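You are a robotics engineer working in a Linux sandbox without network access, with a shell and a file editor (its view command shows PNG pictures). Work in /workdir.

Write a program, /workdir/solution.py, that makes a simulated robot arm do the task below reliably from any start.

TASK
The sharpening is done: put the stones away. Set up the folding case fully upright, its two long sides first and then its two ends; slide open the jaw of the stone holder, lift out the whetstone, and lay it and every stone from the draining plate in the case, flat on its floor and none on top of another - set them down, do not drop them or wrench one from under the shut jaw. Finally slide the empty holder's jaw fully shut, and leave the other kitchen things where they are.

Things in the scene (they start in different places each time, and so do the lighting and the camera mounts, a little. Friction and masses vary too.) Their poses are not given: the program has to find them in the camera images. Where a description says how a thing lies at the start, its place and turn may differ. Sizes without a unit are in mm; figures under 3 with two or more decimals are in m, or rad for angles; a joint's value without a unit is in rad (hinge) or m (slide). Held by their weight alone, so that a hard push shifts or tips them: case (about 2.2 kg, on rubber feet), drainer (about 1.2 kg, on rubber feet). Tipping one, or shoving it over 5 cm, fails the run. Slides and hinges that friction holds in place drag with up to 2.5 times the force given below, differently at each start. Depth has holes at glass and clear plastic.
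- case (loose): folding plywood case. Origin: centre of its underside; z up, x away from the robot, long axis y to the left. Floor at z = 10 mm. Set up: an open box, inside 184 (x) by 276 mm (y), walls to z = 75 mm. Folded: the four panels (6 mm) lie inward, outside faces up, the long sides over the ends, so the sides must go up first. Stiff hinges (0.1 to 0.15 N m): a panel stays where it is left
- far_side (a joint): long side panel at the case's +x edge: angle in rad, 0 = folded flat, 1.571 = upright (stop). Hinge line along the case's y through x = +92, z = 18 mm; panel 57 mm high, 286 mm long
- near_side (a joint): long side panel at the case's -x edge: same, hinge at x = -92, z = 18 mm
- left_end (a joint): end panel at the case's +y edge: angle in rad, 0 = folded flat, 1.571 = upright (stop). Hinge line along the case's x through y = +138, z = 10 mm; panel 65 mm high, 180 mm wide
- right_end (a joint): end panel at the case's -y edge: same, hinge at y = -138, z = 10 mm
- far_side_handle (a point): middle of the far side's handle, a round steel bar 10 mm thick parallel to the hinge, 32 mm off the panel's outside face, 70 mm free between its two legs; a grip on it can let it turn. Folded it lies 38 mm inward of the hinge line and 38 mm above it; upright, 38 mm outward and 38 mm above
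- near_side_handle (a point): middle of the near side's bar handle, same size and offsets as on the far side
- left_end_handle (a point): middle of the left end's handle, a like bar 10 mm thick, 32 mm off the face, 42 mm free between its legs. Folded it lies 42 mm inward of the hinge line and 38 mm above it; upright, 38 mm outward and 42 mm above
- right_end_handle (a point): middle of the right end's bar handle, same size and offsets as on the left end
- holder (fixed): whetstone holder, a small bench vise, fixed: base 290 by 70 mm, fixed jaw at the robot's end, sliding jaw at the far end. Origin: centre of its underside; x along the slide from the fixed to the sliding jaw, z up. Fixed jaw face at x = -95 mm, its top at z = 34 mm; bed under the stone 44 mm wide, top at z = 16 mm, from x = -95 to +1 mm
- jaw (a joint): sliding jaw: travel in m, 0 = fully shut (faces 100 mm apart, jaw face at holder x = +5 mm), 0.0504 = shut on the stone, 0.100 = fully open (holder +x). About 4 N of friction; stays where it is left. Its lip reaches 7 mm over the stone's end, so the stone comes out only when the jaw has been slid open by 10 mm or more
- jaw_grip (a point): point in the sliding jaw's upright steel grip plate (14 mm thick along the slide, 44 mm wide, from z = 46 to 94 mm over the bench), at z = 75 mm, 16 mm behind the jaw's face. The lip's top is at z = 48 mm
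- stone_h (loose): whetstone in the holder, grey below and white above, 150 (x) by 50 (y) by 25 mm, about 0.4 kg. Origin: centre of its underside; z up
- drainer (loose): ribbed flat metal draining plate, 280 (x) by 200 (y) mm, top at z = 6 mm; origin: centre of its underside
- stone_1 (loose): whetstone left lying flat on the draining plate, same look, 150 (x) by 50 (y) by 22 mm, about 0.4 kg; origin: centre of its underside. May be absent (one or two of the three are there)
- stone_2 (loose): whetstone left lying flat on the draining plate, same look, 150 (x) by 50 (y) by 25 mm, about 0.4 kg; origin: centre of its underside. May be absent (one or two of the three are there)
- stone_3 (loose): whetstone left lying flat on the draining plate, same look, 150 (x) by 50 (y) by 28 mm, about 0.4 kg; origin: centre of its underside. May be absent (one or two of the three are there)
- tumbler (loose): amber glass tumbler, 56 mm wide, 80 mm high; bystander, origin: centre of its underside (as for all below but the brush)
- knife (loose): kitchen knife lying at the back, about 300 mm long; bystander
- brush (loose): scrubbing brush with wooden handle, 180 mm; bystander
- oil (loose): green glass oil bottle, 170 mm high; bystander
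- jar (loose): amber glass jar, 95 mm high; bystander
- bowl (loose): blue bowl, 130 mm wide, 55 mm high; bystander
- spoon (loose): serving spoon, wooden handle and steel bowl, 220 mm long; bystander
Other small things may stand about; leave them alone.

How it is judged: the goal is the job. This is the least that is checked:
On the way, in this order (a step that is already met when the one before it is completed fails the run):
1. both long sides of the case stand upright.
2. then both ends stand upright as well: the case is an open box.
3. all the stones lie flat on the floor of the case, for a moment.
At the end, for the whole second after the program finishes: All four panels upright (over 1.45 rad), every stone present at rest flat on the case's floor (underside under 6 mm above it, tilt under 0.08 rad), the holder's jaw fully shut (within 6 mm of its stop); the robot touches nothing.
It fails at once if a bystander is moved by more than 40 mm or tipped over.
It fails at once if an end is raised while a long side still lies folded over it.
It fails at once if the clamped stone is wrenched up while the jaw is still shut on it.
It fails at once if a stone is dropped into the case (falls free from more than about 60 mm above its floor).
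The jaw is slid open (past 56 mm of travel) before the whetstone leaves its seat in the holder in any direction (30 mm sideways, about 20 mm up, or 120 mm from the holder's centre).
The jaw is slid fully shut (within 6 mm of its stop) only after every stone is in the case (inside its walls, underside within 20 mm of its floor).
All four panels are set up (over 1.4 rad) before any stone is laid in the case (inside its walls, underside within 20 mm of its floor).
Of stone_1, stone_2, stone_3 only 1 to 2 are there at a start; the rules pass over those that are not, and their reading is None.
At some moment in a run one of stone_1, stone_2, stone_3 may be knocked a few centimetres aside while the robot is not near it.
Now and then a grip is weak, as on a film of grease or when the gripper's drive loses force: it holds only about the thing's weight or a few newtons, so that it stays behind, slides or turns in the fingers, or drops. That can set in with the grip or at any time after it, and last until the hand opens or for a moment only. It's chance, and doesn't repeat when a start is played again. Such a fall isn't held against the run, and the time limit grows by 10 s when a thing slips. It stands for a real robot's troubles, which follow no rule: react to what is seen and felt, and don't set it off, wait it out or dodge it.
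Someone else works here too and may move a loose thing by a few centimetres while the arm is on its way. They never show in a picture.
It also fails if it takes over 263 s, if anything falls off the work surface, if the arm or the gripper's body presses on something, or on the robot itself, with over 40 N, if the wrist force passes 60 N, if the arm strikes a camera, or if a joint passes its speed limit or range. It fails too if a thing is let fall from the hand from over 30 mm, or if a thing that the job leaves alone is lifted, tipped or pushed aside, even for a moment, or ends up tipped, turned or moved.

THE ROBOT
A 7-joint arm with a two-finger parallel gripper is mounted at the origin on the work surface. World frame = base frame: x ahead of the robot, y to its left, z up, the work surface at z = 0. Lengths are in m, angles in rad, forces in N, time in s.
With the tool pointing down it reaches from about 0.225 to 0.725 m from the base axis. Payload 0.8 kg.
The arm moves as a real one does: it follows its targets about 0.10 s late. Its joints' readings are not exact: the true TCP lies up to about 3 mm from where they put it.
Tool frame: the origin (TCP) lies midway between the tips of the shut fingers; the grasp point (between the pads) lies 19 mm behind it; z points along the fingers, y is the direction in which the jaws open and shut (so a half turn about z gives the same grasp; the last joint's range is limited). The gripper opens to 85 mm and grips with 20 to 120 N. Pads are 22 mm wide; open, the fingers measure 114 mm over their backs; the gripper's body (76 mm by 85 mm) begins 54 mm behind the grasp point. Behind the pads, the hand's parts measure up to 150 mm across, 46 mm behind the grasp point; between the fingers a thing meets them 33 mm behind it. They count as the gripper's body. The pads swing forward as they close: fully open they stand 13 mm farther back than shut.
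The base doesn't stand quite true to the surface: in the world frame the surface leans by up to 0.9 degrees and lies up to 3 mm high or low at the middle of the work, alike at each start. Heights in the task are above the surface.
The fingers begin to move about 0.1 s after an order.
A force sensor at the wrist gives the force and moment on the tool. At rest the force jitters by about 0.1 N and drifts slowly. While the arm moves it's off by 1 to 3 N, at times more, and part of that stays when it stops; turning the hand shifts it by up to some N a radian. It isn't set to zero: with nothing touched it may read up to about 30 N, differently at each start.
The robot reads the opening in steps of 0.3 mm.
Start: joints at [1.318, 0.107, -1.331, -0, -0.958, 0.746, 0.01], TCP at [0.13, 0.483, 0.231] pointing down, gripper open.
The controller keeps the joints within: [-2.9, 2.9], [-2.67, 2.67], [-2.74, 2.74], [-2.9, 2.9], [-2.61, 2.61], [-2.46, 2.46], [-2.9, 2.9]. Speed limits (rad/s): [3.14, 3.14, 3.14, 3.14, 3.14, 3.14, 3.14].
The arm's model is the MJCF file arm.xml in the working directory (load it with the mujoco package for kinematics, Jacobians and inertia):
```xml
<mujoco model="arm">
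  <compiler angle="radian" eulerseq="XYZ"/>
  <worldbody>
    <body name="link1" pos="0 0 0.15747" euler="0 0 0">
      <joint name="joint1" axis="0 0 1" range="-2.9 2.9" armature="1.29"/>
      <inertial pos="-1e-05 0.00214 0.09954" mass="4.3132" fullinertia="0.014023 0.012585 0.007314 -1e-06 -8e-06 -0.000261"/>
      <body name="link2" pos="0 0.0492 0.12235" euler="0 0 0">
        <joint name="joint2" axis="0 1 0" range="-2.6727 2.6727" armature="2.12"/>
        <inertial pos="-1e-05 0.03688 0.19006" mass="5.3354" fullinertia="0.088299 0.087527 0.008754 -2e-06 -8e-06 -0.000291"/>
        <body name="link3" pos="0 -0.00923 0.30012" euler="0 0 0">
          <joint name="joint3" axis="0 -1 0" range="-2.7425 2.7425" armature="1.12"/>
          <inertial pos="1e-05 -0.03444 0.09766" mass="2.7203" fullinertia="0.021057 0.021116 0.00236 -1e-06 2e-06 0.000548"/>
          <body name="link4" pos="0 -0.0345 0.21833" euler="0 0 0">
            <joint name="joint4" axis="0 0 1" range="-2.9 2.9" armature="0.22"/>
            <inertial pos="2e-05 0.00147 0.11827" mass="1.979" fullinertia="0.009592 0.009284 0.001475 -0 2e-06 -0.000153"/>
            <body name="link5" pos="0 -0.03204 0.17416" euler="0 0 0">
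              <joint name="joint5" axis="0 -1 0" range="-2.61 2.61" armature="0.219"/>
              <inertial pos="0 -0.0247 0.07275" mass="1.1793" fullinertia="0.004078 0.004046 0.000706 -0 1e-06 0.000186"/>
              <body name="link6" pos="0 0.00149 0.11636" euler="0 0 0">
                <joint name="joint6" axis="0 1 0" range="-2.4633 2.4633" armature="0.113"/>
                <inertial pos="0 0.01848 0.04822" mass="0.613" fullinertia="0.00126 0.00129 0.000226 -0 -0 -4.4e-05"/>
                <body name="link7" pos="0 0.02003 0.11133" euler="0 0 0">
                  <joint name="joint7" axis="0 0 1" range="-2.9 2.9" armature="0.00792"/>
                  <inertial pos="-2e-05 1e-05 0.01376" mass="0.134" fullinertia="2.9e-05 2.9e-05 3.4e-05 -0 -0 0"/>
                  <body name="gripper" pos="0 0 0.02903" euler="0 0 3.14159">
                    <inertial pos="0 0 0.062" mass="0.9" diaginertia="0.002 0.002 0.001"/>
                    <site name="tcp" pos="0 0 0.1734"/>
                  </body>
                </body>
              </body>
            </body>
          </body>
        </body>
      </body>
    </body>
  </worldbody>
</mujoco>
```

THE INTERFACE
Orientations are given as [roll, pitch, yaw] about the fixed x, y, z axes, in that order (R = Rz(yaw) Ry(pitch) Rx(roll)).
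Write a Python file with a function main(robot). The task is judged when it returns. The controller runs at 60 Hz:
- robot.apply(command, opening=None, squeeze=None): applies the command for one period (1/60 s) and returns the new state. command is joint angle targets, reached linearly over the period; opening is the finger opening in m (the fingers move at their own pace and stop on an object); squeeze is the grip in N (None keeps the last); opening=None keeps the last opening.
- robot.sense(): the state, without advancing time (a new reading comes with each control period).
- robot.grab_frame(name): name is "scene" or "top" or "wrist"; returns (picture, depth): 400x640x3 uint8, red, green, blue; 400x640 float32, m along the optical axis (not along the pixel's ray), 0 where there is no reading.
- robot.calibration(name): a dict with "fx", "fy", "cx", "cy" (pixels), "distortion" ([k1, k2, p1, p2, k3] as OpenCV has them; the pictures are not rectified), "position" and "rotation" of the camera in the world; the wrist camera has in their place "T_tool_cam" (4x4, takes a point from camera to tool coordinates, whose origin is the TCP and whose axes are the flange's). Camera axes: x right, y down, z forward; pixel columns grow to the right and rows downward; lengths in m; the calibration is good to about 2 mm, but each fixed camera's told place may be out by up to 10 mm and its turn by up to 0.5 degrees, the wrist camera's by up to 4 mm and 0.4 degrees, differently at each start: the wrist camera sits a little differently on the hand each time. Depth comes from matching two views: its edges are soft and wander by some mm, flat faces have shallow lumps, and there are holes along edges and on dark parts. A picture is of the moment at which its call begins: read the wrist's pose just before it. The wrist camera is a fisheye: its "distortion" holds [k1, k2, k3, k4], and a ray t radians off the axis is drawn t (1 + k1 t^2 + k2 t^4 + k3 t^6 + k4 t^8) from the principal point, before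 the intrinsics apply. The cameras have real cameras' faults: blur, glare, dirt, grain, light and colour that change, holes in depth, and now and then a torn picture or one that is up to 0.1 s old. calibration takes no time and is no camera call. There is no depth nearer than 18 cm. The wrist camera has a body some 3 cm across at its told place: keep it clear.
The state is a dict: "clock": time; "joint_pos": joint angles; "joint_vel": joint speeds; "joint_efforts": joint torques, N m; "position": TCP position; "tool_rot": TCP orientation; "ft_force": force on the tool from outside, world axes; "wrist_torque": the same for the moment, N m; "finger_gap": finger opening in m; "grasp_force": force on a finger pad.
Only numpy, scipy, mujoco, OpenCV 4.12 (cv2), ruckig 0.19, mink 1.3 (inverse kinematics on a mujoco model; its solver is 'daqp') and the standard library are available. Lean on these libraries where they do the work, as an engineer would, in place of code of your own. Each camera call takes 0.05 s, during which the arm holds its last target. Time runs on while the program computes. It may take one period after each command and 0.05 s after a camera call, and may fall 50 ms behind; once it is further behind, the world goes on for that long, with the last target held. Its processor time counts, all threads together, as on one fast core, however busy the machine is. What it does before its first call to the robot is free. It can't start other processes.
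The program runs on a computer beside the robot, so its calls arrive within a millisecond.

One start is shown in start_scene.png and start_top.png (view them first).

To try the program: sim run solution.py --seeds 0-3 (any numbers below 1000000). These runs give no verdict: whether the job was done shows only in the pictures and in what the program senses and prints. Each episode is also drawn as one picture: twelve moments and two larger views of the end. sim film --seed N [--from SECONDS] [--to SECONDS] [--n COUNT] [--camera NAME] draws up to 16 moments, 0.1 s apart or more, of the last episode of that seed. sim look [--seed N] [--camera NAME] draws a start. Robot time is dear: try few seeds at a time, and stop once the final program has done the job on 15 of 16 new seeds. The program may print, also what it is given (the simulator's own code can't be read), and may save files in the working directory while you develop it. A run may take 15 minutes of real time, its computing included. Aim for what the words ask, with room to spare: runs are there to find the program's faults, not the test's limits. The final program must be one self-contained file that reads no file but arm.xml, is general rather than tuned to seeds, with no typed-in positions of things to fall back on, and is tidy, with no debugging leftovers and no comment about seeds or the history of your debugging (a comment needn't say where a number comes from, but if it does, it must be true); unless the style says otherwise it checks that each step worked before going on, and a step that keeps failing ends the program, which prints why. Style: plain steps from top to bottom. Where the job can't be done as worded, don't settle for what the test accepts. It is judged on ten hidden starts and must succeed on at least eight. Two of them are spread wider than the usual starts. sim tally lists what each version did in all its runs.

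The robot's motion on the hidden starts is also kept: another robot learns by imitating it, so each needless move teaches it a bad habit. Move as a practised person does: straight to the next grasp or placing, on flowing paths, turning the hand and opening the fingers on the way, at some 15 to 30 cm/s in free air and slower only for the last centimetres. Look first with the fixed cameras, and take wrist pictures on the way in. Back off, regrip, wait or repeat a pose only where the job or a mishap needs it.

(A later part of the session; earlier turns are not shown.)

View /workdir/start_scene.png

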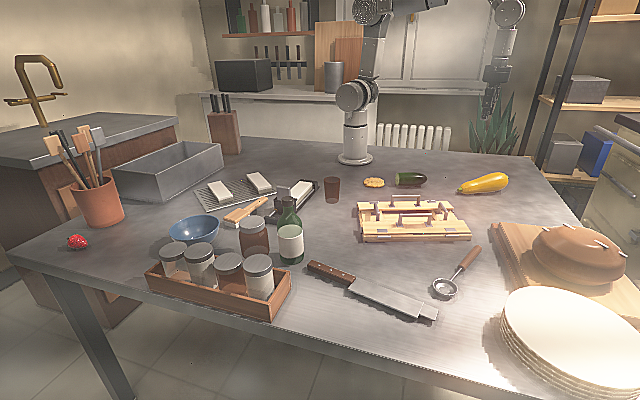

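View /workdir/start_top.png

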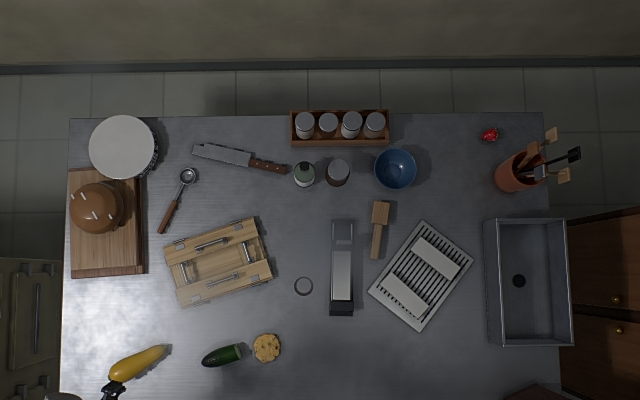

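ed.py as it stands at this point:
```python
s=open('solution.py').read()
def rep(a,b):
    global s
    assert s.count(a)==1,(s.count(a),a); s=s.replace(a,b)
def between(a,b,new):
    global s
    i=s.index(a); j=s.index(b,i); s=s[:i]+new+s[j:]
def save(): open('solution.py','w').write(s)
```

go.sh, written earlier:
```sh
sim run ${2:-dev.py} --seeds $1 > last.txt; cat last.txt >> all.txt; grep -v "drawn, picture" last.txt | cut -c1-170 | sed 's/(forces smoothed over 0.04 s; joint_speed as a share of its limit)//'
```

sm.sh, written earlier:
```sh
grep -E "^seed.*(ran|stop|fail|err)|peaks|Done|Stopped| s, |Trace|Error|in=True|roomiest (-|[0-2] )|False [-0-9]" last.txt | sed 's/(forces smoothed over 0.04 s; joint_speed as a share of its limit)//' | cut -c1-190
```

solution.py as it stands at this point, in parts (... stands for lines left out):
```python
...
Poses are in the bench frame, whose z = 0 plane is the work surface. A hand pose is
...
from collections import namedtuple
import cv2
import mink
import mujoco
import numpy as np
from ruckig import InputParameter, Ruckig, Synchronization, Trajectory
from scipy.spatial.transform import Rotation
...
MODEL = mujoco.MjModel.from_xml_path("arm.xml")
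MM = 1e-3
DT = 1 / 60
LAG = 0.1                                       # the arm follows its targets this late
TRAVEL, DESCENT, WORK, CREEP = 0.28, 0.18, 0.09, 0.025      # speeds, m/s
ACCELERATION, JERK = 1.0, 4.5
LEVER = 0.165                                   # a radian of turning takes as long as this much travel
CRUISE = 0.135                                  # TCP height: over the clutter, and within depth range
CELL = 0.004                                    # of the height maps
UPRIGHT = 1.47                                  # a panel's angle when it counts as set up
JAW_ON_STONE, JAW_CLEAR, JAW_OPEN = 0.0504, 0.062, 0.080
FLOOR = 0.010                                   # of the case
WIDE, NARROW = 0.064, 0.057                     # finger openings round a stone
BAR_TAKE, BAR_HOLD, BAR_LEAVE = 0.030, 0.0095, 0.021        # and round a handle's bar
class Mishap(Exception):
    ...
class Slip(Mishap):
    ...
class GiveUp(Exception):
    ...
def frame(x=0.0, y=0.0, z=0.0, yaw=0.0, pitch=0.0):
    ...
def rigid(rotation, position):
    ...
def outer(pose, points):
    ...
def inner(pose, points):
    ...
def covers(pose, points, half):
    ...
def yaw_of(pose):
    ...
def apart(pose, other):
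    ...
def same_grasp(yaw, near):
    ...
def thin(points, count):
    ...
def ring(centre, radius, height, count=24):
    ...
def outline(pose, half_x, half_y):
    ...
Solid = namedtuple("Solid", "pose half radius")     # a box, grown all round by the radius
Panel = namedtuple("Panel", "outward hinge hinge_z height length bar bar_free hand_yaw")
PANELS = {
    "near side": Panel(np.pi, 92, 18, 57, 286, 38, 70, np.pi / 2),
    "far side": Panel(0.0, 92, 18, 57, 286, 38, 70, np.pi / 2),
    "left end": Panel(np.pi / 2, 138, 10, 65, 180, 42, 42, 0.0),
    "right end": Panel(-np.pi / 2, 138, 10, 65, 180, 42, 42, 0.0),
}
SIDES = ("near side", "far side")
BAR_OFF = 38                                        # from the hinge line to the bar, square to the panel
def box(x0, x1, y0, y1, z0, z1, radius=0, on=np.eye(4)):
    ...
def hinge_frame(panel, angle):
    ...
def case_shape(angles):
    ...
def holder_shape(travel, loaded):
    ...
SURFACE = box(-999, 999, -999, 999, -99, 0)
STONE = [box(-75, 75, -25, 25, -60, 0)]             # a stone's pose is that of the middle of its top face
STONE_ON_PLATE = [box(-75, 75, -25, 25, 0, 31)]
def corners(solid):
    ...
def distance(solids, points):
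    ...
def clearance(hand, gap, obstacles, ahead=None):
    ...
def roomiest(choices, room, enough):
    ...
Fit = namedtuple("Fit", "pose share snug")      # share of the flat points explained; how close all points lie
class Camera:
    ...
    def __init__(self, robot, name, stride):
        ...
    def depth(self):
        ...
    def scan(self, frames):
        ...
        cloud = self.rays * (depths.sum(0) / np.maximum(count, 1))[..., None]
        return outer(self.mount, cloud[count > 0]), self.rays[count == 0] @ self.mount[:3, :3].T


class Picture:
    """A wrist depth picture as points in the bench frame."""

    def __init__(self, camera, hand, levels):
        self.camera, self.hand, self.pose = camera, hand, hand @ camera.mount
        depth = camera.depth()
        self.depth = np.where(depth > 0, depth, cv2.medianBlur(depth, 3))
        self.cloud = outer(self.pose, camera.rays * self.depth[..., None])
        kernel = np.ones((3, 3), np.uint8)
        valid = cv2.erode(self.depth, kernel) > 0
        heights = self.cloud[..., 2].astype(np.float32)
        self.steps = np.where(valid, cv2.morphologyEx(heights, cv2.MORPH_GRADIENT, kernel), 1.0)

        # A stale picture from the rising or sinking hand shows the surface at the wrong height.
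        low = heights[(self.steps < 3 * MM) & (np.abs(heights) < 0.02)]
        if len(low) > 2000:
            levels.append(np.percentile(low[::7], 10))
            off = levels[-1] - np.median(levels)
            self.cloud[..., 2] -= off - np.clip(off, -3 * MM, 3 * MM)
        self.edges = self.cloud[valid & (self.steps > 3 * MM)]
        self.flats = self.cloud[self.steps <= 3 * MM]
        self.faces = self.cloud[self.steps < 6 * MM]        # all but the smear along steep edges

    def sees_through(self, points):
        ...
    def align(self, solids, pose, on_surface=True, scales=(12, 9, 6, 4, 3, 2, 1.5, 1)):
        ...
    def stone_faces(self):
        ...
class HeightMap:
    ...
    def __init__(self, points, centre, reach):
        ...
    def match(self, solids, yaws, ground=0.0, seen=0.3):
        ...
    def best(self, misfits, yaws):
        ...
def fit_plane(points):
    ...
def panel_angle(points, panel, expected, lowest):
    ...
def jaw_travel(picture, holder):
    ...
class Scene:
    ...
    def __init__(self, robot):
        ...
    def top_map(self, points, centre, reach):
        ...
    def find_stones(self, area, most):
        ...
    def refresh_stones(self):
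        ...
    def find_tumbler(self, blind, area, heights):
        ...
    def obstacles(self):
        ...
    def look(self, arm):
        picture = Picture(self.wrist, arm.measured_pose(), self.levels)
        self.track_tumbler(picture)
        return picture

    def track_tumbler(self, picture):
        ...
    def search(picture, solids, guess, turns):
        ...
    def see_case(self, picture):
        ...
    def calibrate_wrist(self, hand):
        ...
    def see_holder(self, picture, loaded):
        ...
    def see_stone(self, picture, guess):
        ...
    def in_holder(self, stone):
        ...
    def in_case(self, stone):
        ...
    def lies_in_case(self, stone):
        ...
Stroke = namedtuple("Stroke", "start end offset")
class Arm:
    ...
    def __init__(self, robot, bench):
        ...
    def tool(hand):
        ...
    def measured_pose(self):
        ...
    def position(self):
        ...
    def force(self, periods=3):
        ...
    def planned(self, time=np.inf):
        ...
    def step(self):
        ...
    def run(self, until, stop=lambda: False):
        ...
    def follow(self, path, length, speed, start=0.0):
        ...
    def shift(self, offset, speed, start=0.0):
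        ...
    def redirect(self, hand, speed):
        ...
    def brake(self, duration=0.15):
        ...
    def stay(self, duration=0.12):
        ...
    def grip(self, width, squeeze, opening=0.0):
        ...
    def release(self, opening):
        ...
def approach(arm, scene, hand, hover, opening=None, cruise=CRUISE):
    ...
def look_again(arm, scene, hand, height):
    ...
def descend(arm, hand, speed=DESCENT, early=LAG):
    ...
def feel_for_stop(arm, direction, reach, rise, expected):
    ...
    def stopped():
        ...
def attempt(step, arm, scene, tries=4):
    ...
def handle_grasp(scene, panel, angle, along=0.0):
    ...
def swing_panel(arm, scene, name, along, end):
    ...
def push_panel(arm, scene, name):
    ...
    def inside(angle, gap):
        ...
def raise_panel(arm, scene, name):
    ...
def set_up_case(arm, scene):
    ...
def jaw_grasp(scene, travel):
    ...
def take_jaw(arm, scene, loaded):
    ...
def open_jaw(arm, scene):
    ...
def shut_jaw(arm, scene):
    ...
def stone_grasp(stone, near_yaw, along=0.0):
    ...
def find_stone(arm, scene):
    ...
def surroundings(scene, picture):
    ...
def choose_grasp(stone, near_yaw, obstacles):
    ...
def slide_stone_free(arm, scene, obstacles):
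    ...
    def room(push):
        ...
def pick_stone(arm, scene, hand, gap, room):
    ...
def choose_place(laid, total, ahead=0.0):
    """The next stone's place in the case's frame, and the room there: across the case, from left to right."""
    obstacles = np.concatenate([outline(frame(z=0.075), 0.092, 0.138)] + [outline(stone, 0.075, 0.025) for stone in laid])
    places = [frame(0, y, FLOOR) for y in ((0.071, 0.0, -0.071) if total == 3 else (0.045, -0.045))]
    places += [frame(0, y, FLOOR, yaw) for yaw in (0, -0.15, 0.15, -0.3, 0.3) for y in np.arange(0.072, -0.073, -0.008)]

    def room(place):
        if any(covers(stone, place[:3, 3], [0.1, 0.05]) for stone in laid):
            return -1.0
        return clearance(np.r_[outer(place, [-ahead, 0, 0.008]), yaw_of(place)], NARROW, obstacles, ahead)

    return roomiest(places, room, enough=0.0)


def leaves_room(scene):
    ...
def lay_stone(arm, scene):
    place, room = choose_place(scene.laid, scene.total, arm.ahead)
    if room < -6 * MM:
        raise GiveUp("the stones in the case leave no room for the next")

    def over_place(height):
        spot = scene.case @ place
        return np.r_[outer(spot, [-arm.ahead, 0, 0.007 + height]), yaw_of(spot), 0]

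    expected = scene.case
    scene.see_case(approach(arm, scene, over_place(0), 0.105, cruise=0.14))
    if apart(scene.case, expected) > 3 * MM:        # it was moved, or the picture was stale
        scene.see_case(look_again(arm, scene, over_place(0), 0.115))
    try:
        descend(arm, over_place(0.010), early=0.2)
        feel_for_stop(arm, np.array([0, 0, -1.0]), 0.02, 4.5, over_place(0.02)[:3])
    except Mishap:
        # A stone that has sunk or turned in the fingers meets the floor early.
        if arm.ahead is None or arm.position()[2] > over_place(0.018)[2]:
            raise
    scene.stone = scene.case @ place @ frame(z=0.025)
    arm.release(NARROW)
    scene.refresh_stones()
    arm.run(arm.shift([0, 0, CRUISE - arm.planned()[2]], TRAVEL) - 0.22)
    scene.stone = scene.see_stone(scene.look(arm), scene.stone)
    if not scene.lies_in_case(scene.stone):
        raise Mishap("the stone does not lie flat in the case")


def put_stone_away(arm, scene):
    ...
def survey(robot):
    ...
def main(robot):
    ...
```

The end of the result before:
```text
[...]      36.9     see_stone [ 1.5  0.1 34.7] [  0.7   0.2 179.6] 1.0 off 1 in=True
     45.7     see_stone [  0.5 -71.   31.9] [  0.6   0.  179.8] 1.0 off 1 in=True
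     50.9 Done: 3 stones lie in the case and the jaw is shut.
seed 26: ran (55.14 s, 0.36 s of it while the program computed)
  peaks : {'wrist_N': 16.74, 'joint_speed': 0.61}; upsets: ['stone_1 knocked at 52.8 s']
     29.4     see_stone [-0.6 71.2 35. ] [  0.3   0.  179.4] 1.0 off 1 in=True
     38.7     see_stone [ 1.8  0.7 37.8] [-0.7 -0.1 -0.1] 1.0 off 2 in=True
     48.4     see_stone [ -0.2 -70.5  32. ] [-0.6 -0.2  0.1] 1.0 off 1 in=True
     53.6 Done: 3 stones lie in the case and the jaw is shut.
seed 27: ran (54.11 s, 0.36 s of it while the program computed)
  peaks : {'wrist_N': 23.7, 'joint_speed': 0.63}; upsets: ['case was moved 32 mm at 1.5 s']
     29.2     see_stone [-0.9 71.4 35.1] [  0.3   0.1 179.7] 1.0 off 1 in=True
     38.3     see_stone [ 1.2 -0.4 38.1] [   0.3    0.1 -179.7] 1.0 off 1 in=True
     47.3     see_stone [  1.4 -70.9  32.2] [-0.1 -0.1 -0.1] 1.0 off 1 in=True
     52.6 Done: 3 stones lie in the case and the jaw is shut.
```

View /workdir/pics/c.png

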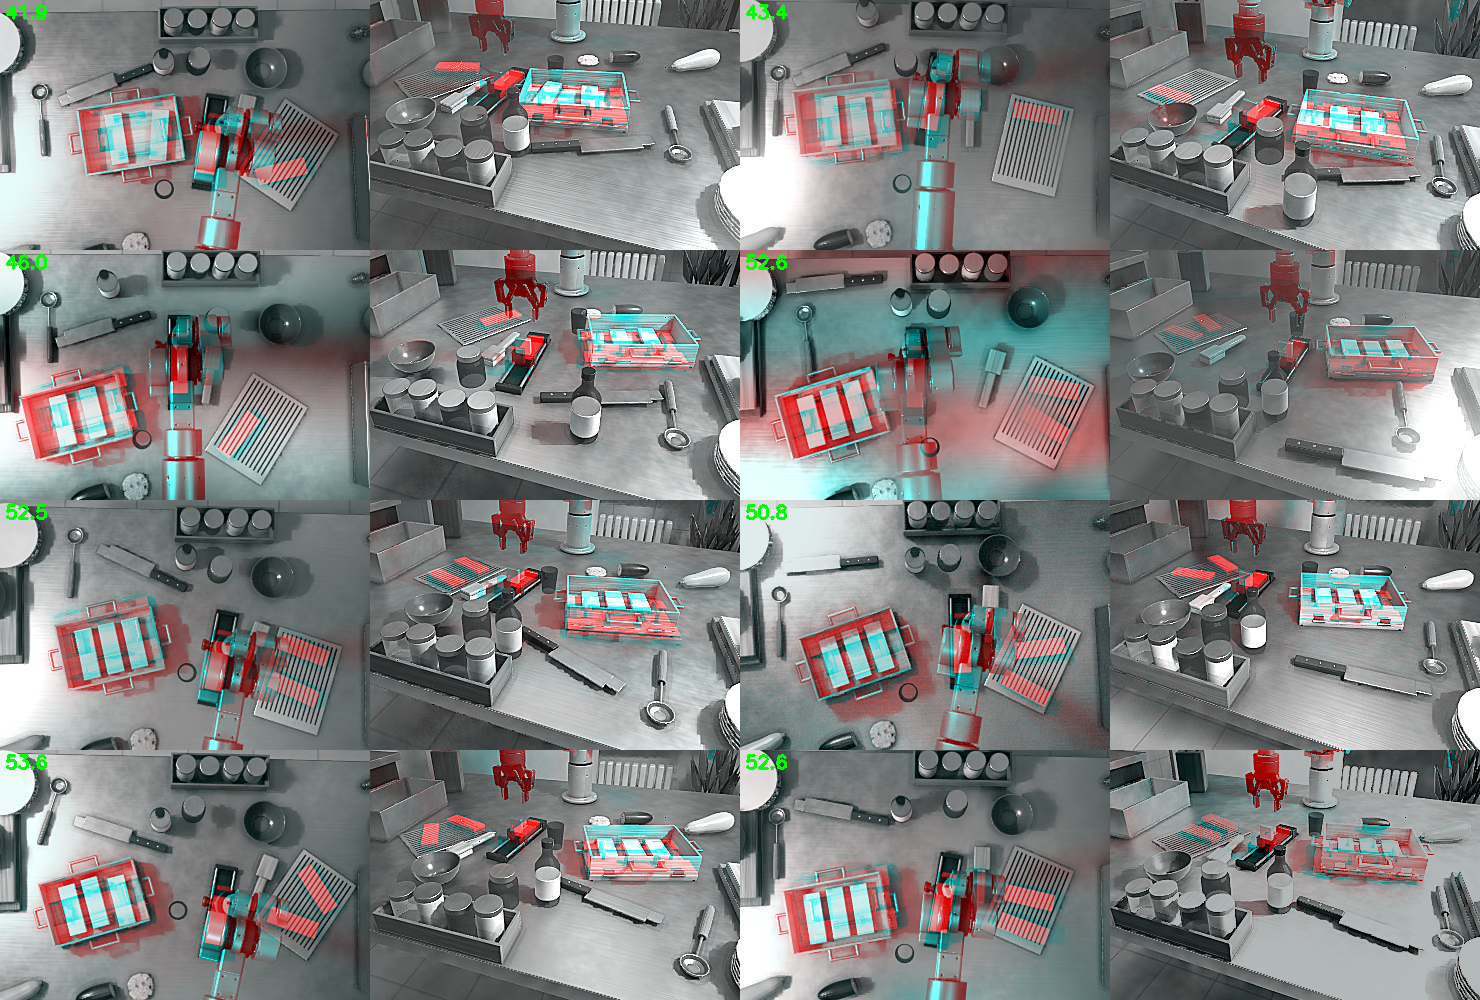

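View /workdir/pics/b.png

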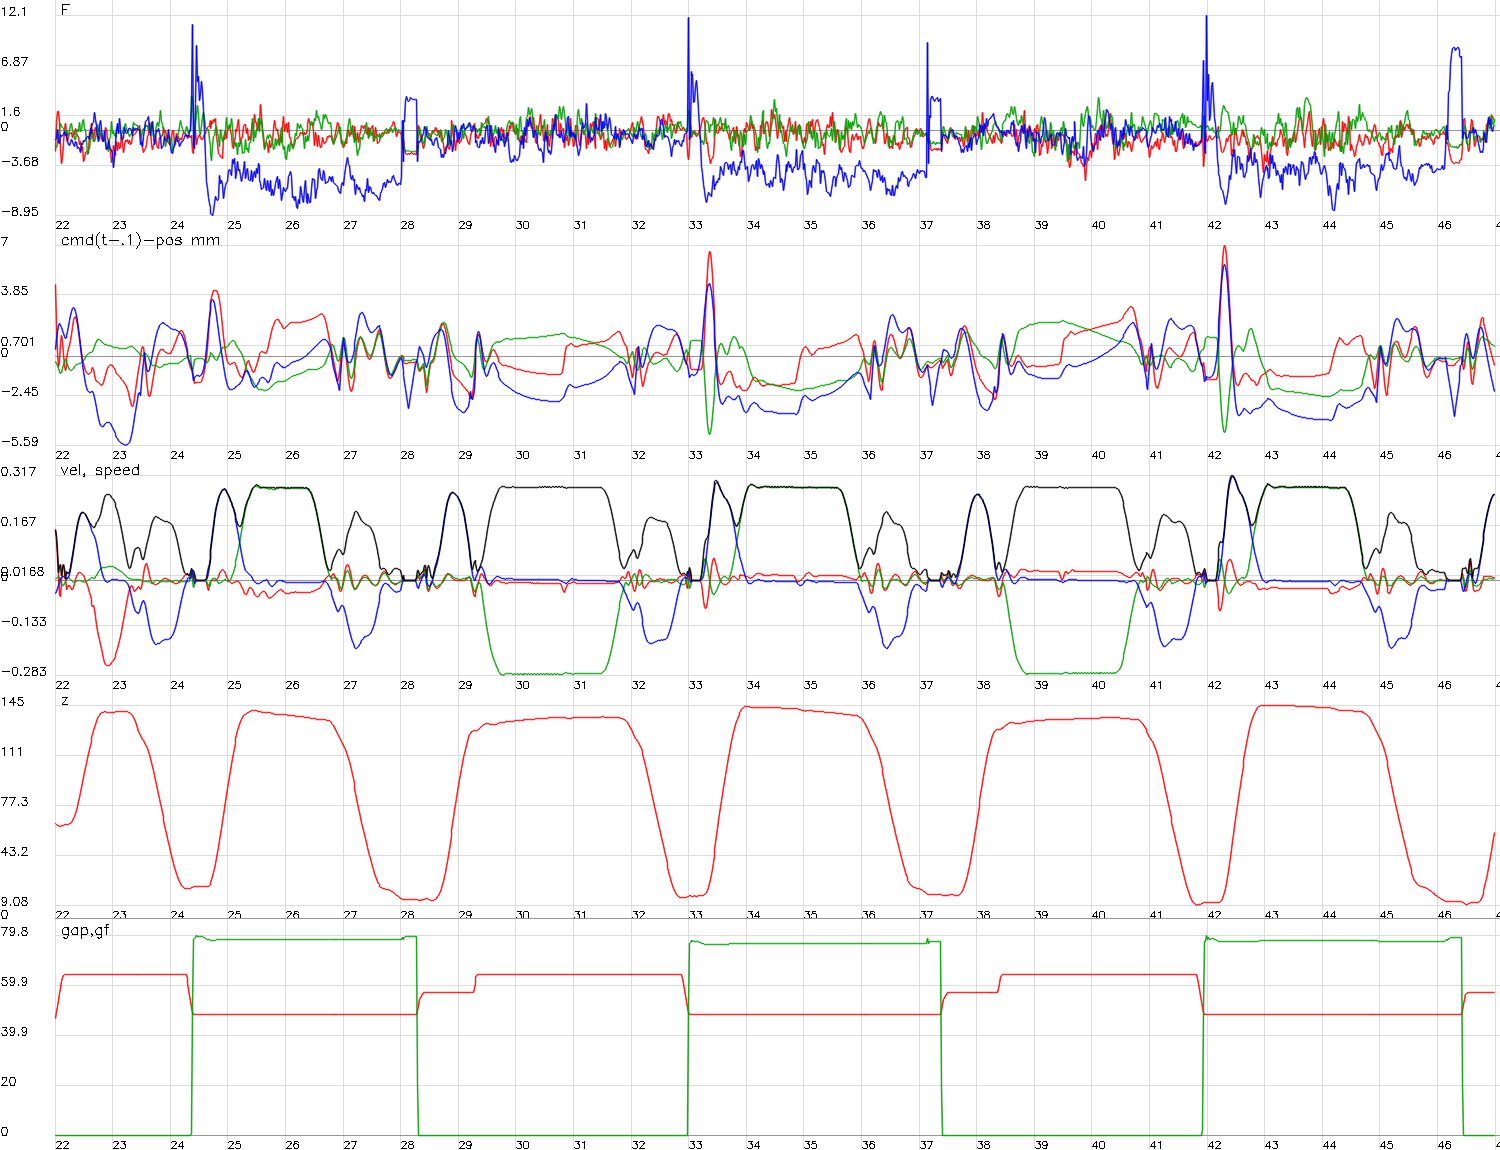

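```bash
cd /workdir; python - <<'E'
from ed import *
rep("((0.071, 0.0, -0.071) if total == 3","((0.0, 0.071, -0.071) if total == 3")
rep("""and the room there: across the case, from left to right.\"\"\"
""","""and the room there.

    Stones lie across the case, a finger's width apart. The middle one goes in first, so that
    an outer one, if knocked, cannot slide into the place that is still free.
    \"\"\"
""")
rep("TRAVEL) - 0.22)\n    scene.stone","TRAVEL) - 0.33)\n    scene.stone")
rep("def __init__(self, camera, hand, levels):","def __init__(self, camera, hand, case, levels):")
rep("""        low = heights[(self.steps < 3 * MM) & (np.abs(heights) < 0.02)]
        if len(low) > 2000:
            levels.append(np.percentile(low[::7], 10))
""","""        low = self.cloud[(self.steps < 3 * MM) & (np.abs(heights) < 0.03)][::7]
        low = low[~covers(case, low, [0.1, 0.146])]
        if len(low) > 300:
            levels.append(np.percentile(low[:, 2], 10))
""")
rep("Picture(self.wrist, arm.measured_pose(), self.levels)","Picture(self.wrist, arm.measured_pose(), self.case, self.levels)")
save()
E
sed -i 's/st\[.position.\]),sc.levels/st["position"]),sc.case,sc.levels/' rp.py
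bash go.sh 22,26 >/dev/null; bash sm.sh; python plt.py -1 14 40 b; sed -n '385,470p;640,960p' solution.py; awk 'length>120{print FILENAME": "FNR" "length}' solution.py
```

View /workdir/pics/b.png

```text
seed 22: ran (53.54 s, 0.29 s of it while the program computed)
  peaks : {'wrist_N': 18.11, 'joint_speed': 0.62}
     27.6     see_stone [-0.2 -0.3 35.1] [-0.4 -0.1 -0.4] 1.0 off 0 in=True
     37.4     see_stone [ 0.5 70.6 32.1] [   0.5    0.1 -179.9] 1.0 off 1 in=True
     46.9     see_stone [  0.8 -71.3  35. ] [-0.4 -0.1  0.3] 1.0 off 1 in=True
     52.0 Done: 3 stones lie in the case and the jaw is shut.
seed 26: ran (54.86 s, 0.33 s of it while the program computed)
  peaks : {'wrist_N': 16.74, 'joint_speed': 0.61}; upsets: ['stone_1 knocked at 52.8 s']
     29.0     see_stone [-0.7  0.2 34.9] [   0.6    0.  -179.7] 1.0 off 1 in=True
     38.3     see_stone [ 1.4 71.8 37.7] [  0.8   0.  179.9] 1.0 off 2 in=True
     48.1     see_stone [ -0.2 -70.9  32. ] [-0.5 -0.   0.1] 1.0 off 0 in=True
     53.4 Done: 3 stones lie in the case and the jaw is shut.
    """The jaw's travel, from the edge of it that faces the camera. Only the jaw stands higher than the stone."""
    points = inner(holder, picture.faces)
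    jaw = points[(np.abs(points - [0.06, 0, 0.0715]) < [0.08, 0.033, 0.0255]).all(1)]
    if len(jaw) < 100:
        raise Mishap("the wrist camera does not show the holder's jaw")
    lip, back = np.percentile(jaw[:, 0], [1, 99])
    return lip - 0.5 * MM if inner(holder, picture.pose[:3, 3])[0] < (lip + back) / 2 else back - 29.3 * MM


class Scene:
    """What is known of the things on the bench."""

    def __init__(self, robot):
        self.top, self.wrist = Camera(robot, "top", 1), Camera(robot, "wrist", 2)
        self.angles = dict.fromkeys(PANELS, 0.0)
        self.travel = JAW_ON_STONE
        self.waiting, self.laid = [], []        # the stones' poses; those laid are in the case's frame
        self.stone = None                       # the one being put away
        self.top_shift = np.zeros(3)            # the top camera's error, once the holder has shown it
        self.holder_fixed, self.case_view, self.levels = False, None, [0.0]

        points, blind = self.top.scan(3)
        self.top_plane = fit_plane(points)
        slope_x, slope_y, _ = (self.top_plane + fit_plane(Camera(robot, "scene", 2).scan(1)[0])) / 2
        self.bench = rigid(Rotation.from_rotvec([slope_y, -slope_x, 0]), [0, 0, -0.475 * slope_x])

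        area = self.top_map(points, (0.5, 0.0), (0.38, 0.6))
        yaws = np.radians(np.arange(-54, 55, 6))
        self.case, case_misfit = area.best(area.match(case_shape(self.angles), yaws, seen=0.5), yaws)
        self.holder, holder_misfit = area.best(area.match(holder_shape(self.travel, True), yaws, seen=0.5), yaws)
        self.waiting = self.find_stones(area, 2)
        self.total = 1 + len(self.waiting)
        if max(case_misfit, holder_misfit) > 0.011 or not self.waiting:
            raise Mishap("the top camera does not show the case, the holder and a stone on the plate")

        heights = cv2.medianBlur(area.height, 3)
        own = covers(self.holder, area.cells, [0.16, 0.045]) | covers(self.case, area.cells, [0.1, 0.15])
        own |= covers(frame(*robot.sense()["position"]), area.cells, 0.16)
        self.tall = area.cells[(heights > 0.065) & (area.height < 0.19) & ~own]
        self.tumbler = self.tumbler_from_top = self.find_tumbler(blind, area, heights)

    # From the top camera

    def top_map(self, points, centre, reach):
        points[:, 2] -= points[:, :2] @ self.top_plane[:2] + self.top_plane[2]
        return HeightMap(points + self.top_shift, centre, reach)

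    def find_stones(self, area, most):
        yaws = np.radians(np.arange(-90, 90, 9))
        misfits = area.match(STONE_ON_PLATE, yaws, ground=6 * MM, seen=0.5)
        misfits[:, covers(self.case, area.cells, [0.11, 0.15]) | covers(self.holder, area.cells, [0.15, 0.04])] = 1.0
        stones = []
        for _ in range(most):
            stone, misfit = area.best(misfits, yaws)
            if misfit < 8.5 * MM:
                stones.append(stone @ frame(z=0.031))
            # Another one lies beside it, on the same plate.
            misfits[:, covers(stone, area.cells, [0.1, 0.04]) | ~covers(stone, area.cells, 0.28)] = 1.0
        return sorted(stones, key=lambda stone: apart(stone, self.case))

    def refresh_stones(self):
        """The stones still on the plate may have been knocked aside."""
        if self.waiting:
            middle = np.mean([stone[:3, 3] for stone in self.waiting], axis=0)
            stones = self.find_stones(self.top_map(self.top.scan(1)[0], middle, 0.24), len(self.waiting))
            if len(stones) == len(self.waiting):
                self.waiting = stones

    def find_tumbler(self, blind, area, heights):
        """Glass gives no depth: the tumbler's rim is a ring of holes with no lid inside it."""
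        eye = self.top.mount[:3, 3]
        rim_height = 0.078 + self.top_plane @ [0.475, 0, 1]
        holes = HeightMap(eye + blind * (rim_height - eye[2]) / blind[:, 2:], (0.5, 0.0), (0.38, 0.6))
        radius = np.hypot(*(np.indices((23, 23)) - 11)) * CELL
        rim, blank = np.abs(radius - 0.026) < 0.003, (radius < 0.012) | (np.abs(radius - 0.04) < 0.003)
        score = cv2.filter2D(holes.known, -1, rim / rim.sum() - blank / blank.sum())
        score -= cv2.dilate(np.float32(heights > 0.08), np.ones((15, 15)))
        return area.cells[np.unravel_index(score.argmax(), score.shape)] * [1, 1, 0]

    def obstacles(self):
        return np.concatenate([self.tall + self.top_shift, ring(self.tumbler, 0.028, 0.08)])

    # From the wrist camera

    def look(self, arm):
        picture = Picture(self.wrist, arm.measured_pose(), self.case, self.levels)
        """Add a straight stroke; the offset may leave out the turns."""
        offset = np.r_[offset, 0, 0][:5]
        length = max(np.linalg.norm(offset[:3]), LEVER * np.linalg.norm(offset[3:]))
        return self.follow(lambda s: s * offset, length, speed, start)

    def redirect(self, hand, speed):
        """Swing from the present motion into a move to the hand pose. Gives the time at which it ends."""
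        here, soon, later = (self.planned(self.time + k * 1e-3) for k in range(3))
        goal, profile = InputParameter(5), Trajectory(5)
        goal.current_velocity = np.round((soon - here) / 1e-3, 5)
        goal.current_acceleration = np.round((later - 2 * soon + here) / 1e-6, 4)
        goal.target_position = np.round(hand - here, 6)
        scale = np.array([1, 1, 1, 1 / LEVER, 1 / LEVER])
        goal.max_velocity, goal.max_acceleration, goal.max_jerk = speed * scale, ACCELERATION * scale, JERK * scale
        goal.synchronization = Synchronization.No
        Ruckig(5).calculate(goal, profile)
        self.rest = here
        self.strokes = [Stroke(self.time, self.time + profile.duration, lambda t: np.array(profile.at_time(t)[0]))]
        return self.time + profile.duration

    def brake(self, duration=0.15):
        here = self.planned(self.time)
        speed = (self.planned(self.time + DT) - here) / DT
        self.rest = here
        self.strokes = [Stroke(self.time, self.time + duration, lambda t: speed * (t - t * t / (2 * duration)))]

    def stay(self, duration=0.12):
        """Stop, and take the target back to where the hand is, so that it does not spring on when freed."""
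        self.rest = self.planned(self.time)
        back = np.r_[0.85 * (self.position() - self.rest[:3]), 0, 0]
        self.strokes = [Stroke(self.time, self.time + duration, lambda t: back * t / duration)]
        self.run(self.time + duration)

    def grip(self, width, squeeze, opening=0.0):
        """Close on a thing. With an opening just under its width the hold is light."""
        self.opening, self.squeeze = opening, squeeze
        firm = 1.0 if opening else 15.0
        if not self.run(self.time + 0.8, lambda: self.state["grasp_force"] > firm
                        and abs(self.state["finger_gap"] - width) < 2.5 * MM):
            raise Mishap("the fingers got no hold")
        self.least_gap = width - 6 * MM

    def release(self, opening):
        loose = min(self.state["finger_gap"] + 4 * MM, opening - MM)
        self.opening, self.least_gap, self.ahead = opening, None, None
        self.run(self.time + 0.6, lambda: self.state["finger_gap"] > loose)


def approach(arm, scene, hand, hover, opening=None, cruise=CRUISE):
    """Rise, cross to the hand pose and start down to the height `hover`. Gives a picture from the way in."""
    here, obstacles = arm.planned(), scene.obstacles()
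    way = np.linspace(here, hand, int(np.linalg.norm((hand - here)[:2]) / 0.04) + 2)
    obstacles = obstacles[np.linalg.norm(obstacles[:, None, :2] - way[:, :2], axis=2).min(1) < 0.15]
    while cruise < 0.21 and any(clearance([x, y, cruise - 0.01, yaw], WIDE, obstacles, arm.ahead) < 0.018
                                for x, y, _, yaw, _ in way):
        cruise += 0.015
    if here[2] < cruise - 5 * MM:
        risen = arm.shift([0, 0, cruise - here[2]], TRAVEL)
        crossed = arm.shift((hand - here) * [1, 1, 0, 1, 1], TRAVEL, risen - 0.45)
        crossed = max(crossed, risen + 0.1)
        arm.run(risen - 0.35)
    else:
        crossed = arm.shift(np.r_[hand[:2], cruise, hand[3:]] - here, TRAVEL)
    if opening is not None:
        arm.opening = opening
    arm.shift([0, 0, hover - cruise], DESCENT, crossed - 0.22)
    arm.run(crossed + 0.06)
    return scene.look(arm)


def look_again(arm, scene, hand, height):
    """The thing is not where it was expected: move over it, and take a picture from there."""
    arm.run(arm.redirect(np.r_[hand[:2], height, hand[3:]], DESCENT))
    return scene.look(arm)


def descend(arm, hand, speed=DESCENT, early=LAG):
    """Line up with the hand pose and go down to it, stopping if something is in the way."""
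    hover = arm.planned()
    if np.linalg.norm((hand - hover) * [1, 1, 0, 0.08, 0.08]) > 7 * MM:
        arm.run(arm.redirect(np.r_[hand[:2], hover[2], hand[3:]], DESCENT) - 0.35)
    down = arm.redirect(hand, speed)
    free = arm.force(30)
    if arm.run(down - early, lambda: np.linalg.norm(arm.force() - free) > 10):
        arm.stay(3 * DT)
        raise Mishap("the hand met something on its way down")


def feel_for_stop(arm, direction, reach, rise, expected):
    """Creep on until the force against the hand rises, near the expected place. Tells whether it did."""
    end = arm.shift(direction * reach, CREEP)
    lowest = np.inf

    def stopped():
        nonlocal lowest
        lowest = min(lowest, -arm.force(10) @ direction)
        return (arm.position() - expected) @ direction > -5 * MM and -arm.force() @ direction > lowest + rise

    felt = arm.run(end + LAG, stopped)
    arm.stay()
    return felt


def attempt(step, arm, scene, tries=4):
    """Do a step. After a mishap let go, unless a stone is in the hand, and do it again."""
    for _ in range(tries):
        try:
            return step(arm, scene)
        except Mishap as mishap:
            reason = mishap
            print(f"{arm.state['clock']:.1f} s, {step.__name__}: {reason}")
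            if arm.ahead is None:
                arm.release(min(arm.state["finger_gap"] + 0.011, 0.075))
    raise GiveUp(f"{step.__name__} failed {tries} times, last because {reason}")


# ---------------------------------------------------------------- the case

def handle_grasp(scene, panel, angle, along=0.0):
    """Hand pose with the bar just behind the fingertips."""
    bar = outer(scene.case @ hinge_frame(panel, angle), [BAR_OFF * MM, along, panel.bar * MM])
    return np.r_[bar - [0, 0, 0.011], yaw_of(scene.case) + panel.hand_yaw, 0]


def swing_panel(arm, scene, name, along, end):
    """Take the bar lightly, so that it can turn between the pads, and lead it round the hinge."""
    panel, start = PANELS[name], scene.angles[name]
    hand = handle_grasp(scene, panel, start, along)
    descend(arm, hand)
    arm.grip(0.010, 20, BAR_HOLD)
    scene.angles[name] = min(end, UPRIGHT - 0.1)
    return arm.follow(lambda s: handle_grasp(scene, panel, start + s * (end - start), along) - hand,
                      (end - start) * 0.055, WORK)


def push_panel(arm, scene, name):
    """Push a half-raised panel upright from inside the case, with shut fingers."""
    panel = PANELS[name]

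    def inside(angle, gap):
        inward = panel.height * MM * np.cos(angle) + 0.012 + gap
        tip = outer(scene.case @ frame(yaw=panel.outward), [panel.hinge * MM - inward, 0, 0.055])
        return np.r_[tip, yaw_of(scene.case) + panel.hand_yaw, 0]

    scene.see_case(approach(arm, scene, inside(scene.angles[name], 0.012), 0.09, 0.0, cruise=0.125))
    descend(arm, inside(scene.angles[name], 0.012))
    outward = (scene.case @ frame(yaw=panel.outward))[:3, 0]
    arm.run(arm.shift(inside(np.pi / 2, 0.006) - arm.planned(), WORK) - 0.2)
    felt = feel_for_stop(arm, outward, 0.025, 5, inside(np.pi / 2, 0.0)[:3])
    arm.shift(-0.008 * outward, WORK)
    return felt


def raise_panel(arm, scene, name):
    panel = PANELS[name]
    expected = scene.case
    scene.see_case(approach(arm, scene, handle_grasp(scene, panel, scene.angles[name]), 0.088, BAR_TAKE, cruise=0.125))
    if apart(scene.case, expected) > 8 * MM:
        scene.see_case(look_again(arm, scene, handle_grasp(scene, panel, scene.angles[name]), 0.095))
    if name not in SIDES and min(scene.angles[side] for side in SIDES) < UPRIGHT:
        raise Mishap("a long side is not upright")
    if scene.angles[name] > UPRIGHT:
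        return

    # The handle ends up outside the case, where the hand has to keep clear of the kitchen things.
    obstacles, play = scene.obstacles(), (panel.bar_free / 2 - 16) * MM
    along, room = roomiest(play * np.array([0, -0.5, 0.5, -1, 1]), enough=0.018,
                           room=lambda a: clearance(handle_grasp(scene, panel, np.pi / 2, a), BAR_LEAVE, obstacles))
    if room > 5 * MM:
        arm.run(swing_panel(arm, scene, name, along, np.pi / 2 - 0.04) - 0.2)
        upright = handle_grasp(scene, panel, np.pi / 2, along)[:3]
        onward = handle_grasp(scene, panel, np.pi / 2 + 0.05, along)[:3] - upright
        felt = feel_for_stop(arm, onward / np.linalg.norm(onward), 0.02, 4, upright) and arm.state["grasp_force"] > 0.5
        arm.release(BAR_LEAVE)
    else:
        if scene.angles[name] < 0.95:
            arm.run(swing_panel(arm, scene, name, along, 1.1) + LAG)
            arm.release(BAR_LEAVE)
        felt = push_panel(arm, scene, name)
    if not felt:
        raise Mishap(f"the {name} was not felt to reach its stop")
    scene.angles[name] = np.pi / 2


def set_up_case(arm, scene):
    for name in PANELS:
        if scene.angles[name] < UPRIGHT:
            raise_panel(arm, scene, name)


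# ---------------------------------------------------------------- the holder's jaw

def jaw_grasp(scene, travel):
    return np.r_[outer(scene.holder, [0.021 + travel, 0, 0.066]), yaw_of(scene.holder), 0]


def take_jaw(arm, scene, loaded):
    picture = approach(arm, scene, jaw_grasp(scene, scene.travel), 0.112, WIDE, cruise=0.15)
    scene.see_holder(picture, loaded)
    descend(arm, jaw_grasp(scene, scene.travel))
    arm.grip(0.044, 50)


def open_jaw(arm, scene):
    """That the lip is clear is checked in the picture taken over the whetstone, before it is gripped."""
    take_jaw(arm, scene, loaded=True)
    arm.run(arm.shift(jaw_grasp(scene, JAW_OPEN) - arm.planned(), WORK) + 0.05)
    arm.release(WIDE)
    scene.travel = JAW_OPEN


def shut_jaw(arm, scene):
    take_jaw(arm, scene, loaded=False)
    arm.run(arm.shift(jaw_grasp(scene, 0.003) - arm.planned(), WORK + 0.02) - 0.2)
    feel_for_stop(arm, -scene.holder[:3, 0], 0.025, 7, jaw_grasp(scene, 0.002)[:3])
    arm.release(WIDE)
    arm.run(arm.shift([0, 0, 0.075], TRAVEL) + LAG)
    scene.see_holder(scene.look(arm), loaded=False)
    if scene.travel > 3 * MM:
        raise Mishap("the jaw is not shut")


# ---------------------------------------------------------------- the stones

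def stone_grasp(stone, near_yaw, along=0.0):
    """Hand pose across the stone."""
    yaw = same_grasp(yaw_of(stone), near_yaw)
    pitch = np.arcsin(-stone[2, 0]) * np.cos(yaw - yaw_of(stone))
    return np.r_[outer(stone, [along, 0, -0.018]), yaw, pitch]


def find_stone(arm, scene):
    """Go over the stone and measure it. Gives the picture."""
    guess = scene.stone
    easy_yaw = (yaw_of(scene.case) + np.arctan2(guess[1, 3], guess[0, 3])) / 2
    hand = stone_grasp(guess, easy_yaw) * [1, 1, 1, 1, 0]
    picture = approach(arm, scene, hand, 0.105, WIDE)
    if scene.in_holder(guess):
        scene.see_holder(picture, loaded=True)
        if scene.travel < JAW_CLEAR:
            raise Mishap("the jaw's lip is not clear of the stone")
    if covers(scene.case, guess[:3, 3], [0.1, 0.145]):
        scene.see_case(picture)
    try:
        scene.stone = scene.see_stone(picture, guess)
        if apart(scene.stone, guess) < 0.035:
            return picture
    except Mishap:
        behind = np.r_[outer(frame(*hand), [-0.04, 0, 0]), hand[3:]]       # from here the fingers hide less
        scene.stone = scene.see_stone(look_again(arm, scene, behind, 0.24), guess)
    picture = look_again(arm, scene, stone_grasp(scene.stone, hand[3]) * [1, 1, 1, 1, 0], 0.115)
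    scene.stone = scene.see_stone(picture, scene.stone)
    return picture


def surroundings(scene, picture):
    """Obstacle points about the stone."""
    stone, faces = scene.stone, picture.faces
    about = covers(stone, faces, 0.17) & ~covers(stone, faces, [0.08, 0.03]) & (inner(stone, faces)[:, 2] > -0.014)
    walls = outline(scene.case @ frame(z=0.075), 0.092, 0.138)
    points = np.concatenate([scene.obstacles(), walls, thin(faces[about], 1500)])
    return points[covers(stone, points, 0.24)]


def choose_grasp(stone, near_yaw, obstacles):
    """Hand pose and finger opening that keep clear of the obstacles, and the room they have."""
    choices = [(stone_grasp(stone, near_yaw, along * MM), gap)
               for along in (0, -15, 15, -30, 30, -45, 45) for gap in (WIDE, NARROW)]
    return roomiest(choices, lambda choice: clearance(*choice, obstacles), enough=6 * MM)


def slide_stone_free(arm, scene, obstacles):
    """Push a stone that is too hemmed in to grip to where there is room. Tells whether there was a way to."""
    stone, near_yaw = scene.stone, arm.planned()[3]
    pushes = []
    for length in (0.035, 0.065, 0.095):
        for turn, half in ((0, 0.075), (np.pi, 0.075), (np.pi / 2, 0.025), (-np.pi / 2, 0.025)):
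            heading = frame(*stone[:3, 3], yaw_of(stone) + turn)
            yaw = same_grasp(yaw_of(heading) + np.pi / 2, np.arctan2(stone[1, 3], stone[0, 3]))
            start, end = (np.r_[outer(heading, [x, 0, -0.015]), yaw, 0] for x in (-half - 0.021, length - half - 0.01))
            pushes.append((start, end, frame(*length * heading[:3, 0]) @ stone))

    def room(push):
        start, end, moved = push
        if any(covers(pose, obstacles[obstacles[:, 2] < 0.045], [0.075, 0.025]).any() for pose in ((stone + moved) / 2, moved)):
            return -1.0
        way = min(clearance(hand, 0.0, obstacles) for hand in np.linspace(start, end, 4))
        return way if way < 0 else min(way + 3 * MM, choose_grasp(moved, near_yaw, obstacles)[1])

    (start, end, moved), room_there = roomiest(pushes, room, enough=5 * MM)
    if room_there < 0:
        return False
    arm.opening = 0.0
    descend(arm, start, WORK)
    free = arm.force(10)
    arm.run(arm.shift(end - start, 0.05) + LAG, lambda: np.linalg.norm(arm.force() - free) > 12)
    arm.stay()
    arm.shift((start - end) * 0.1, WORK)
    scene.stone = moved
    return True


def pick_stone(arm, scene, hand, gap, room):
    arm.opening = gap
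    descend(arm, hand, DESCENT if room > 3 * MM else WORK)
    arm.grip(0.050, 70)
    arm.ahead = inner(frame(*hand), scene.stone[:3, 3])[0]
    if scene.in_holder(scene.stone):
        arm.shift(5 * MM * scene.holder[:3, 0], WORK)       # off the fixed jaw's face as it rises


def choose_place(laid, total, ahead=0.0):
    """The next stone's place in the case's frame, and the room there.

    Stones lie across the case, a finger's width apart. The middle one goes in first, so that
    an outer one, if knocked, cannot slide into the place that is still free.
    """
    obstacles = np.concatenate([outline(frame(z=0.075), 0.092, 0.138)] + [outline(stone, 0.075, 0.025) for stone in laid])
    places = [frame(0, y, FLOOR) for y in ((0.0, 0.071, -0.071) if total == 3 else (0.045, -0.045))]
    places += [frame(0, y, FLOOR, yaw) for yaw in (0, -0.15, 0.15, -0.3, 0.3) for y in np.arange(0.072, -0.073, -0.008)]

solution.py: 924 128
solution.py: 957 122
```

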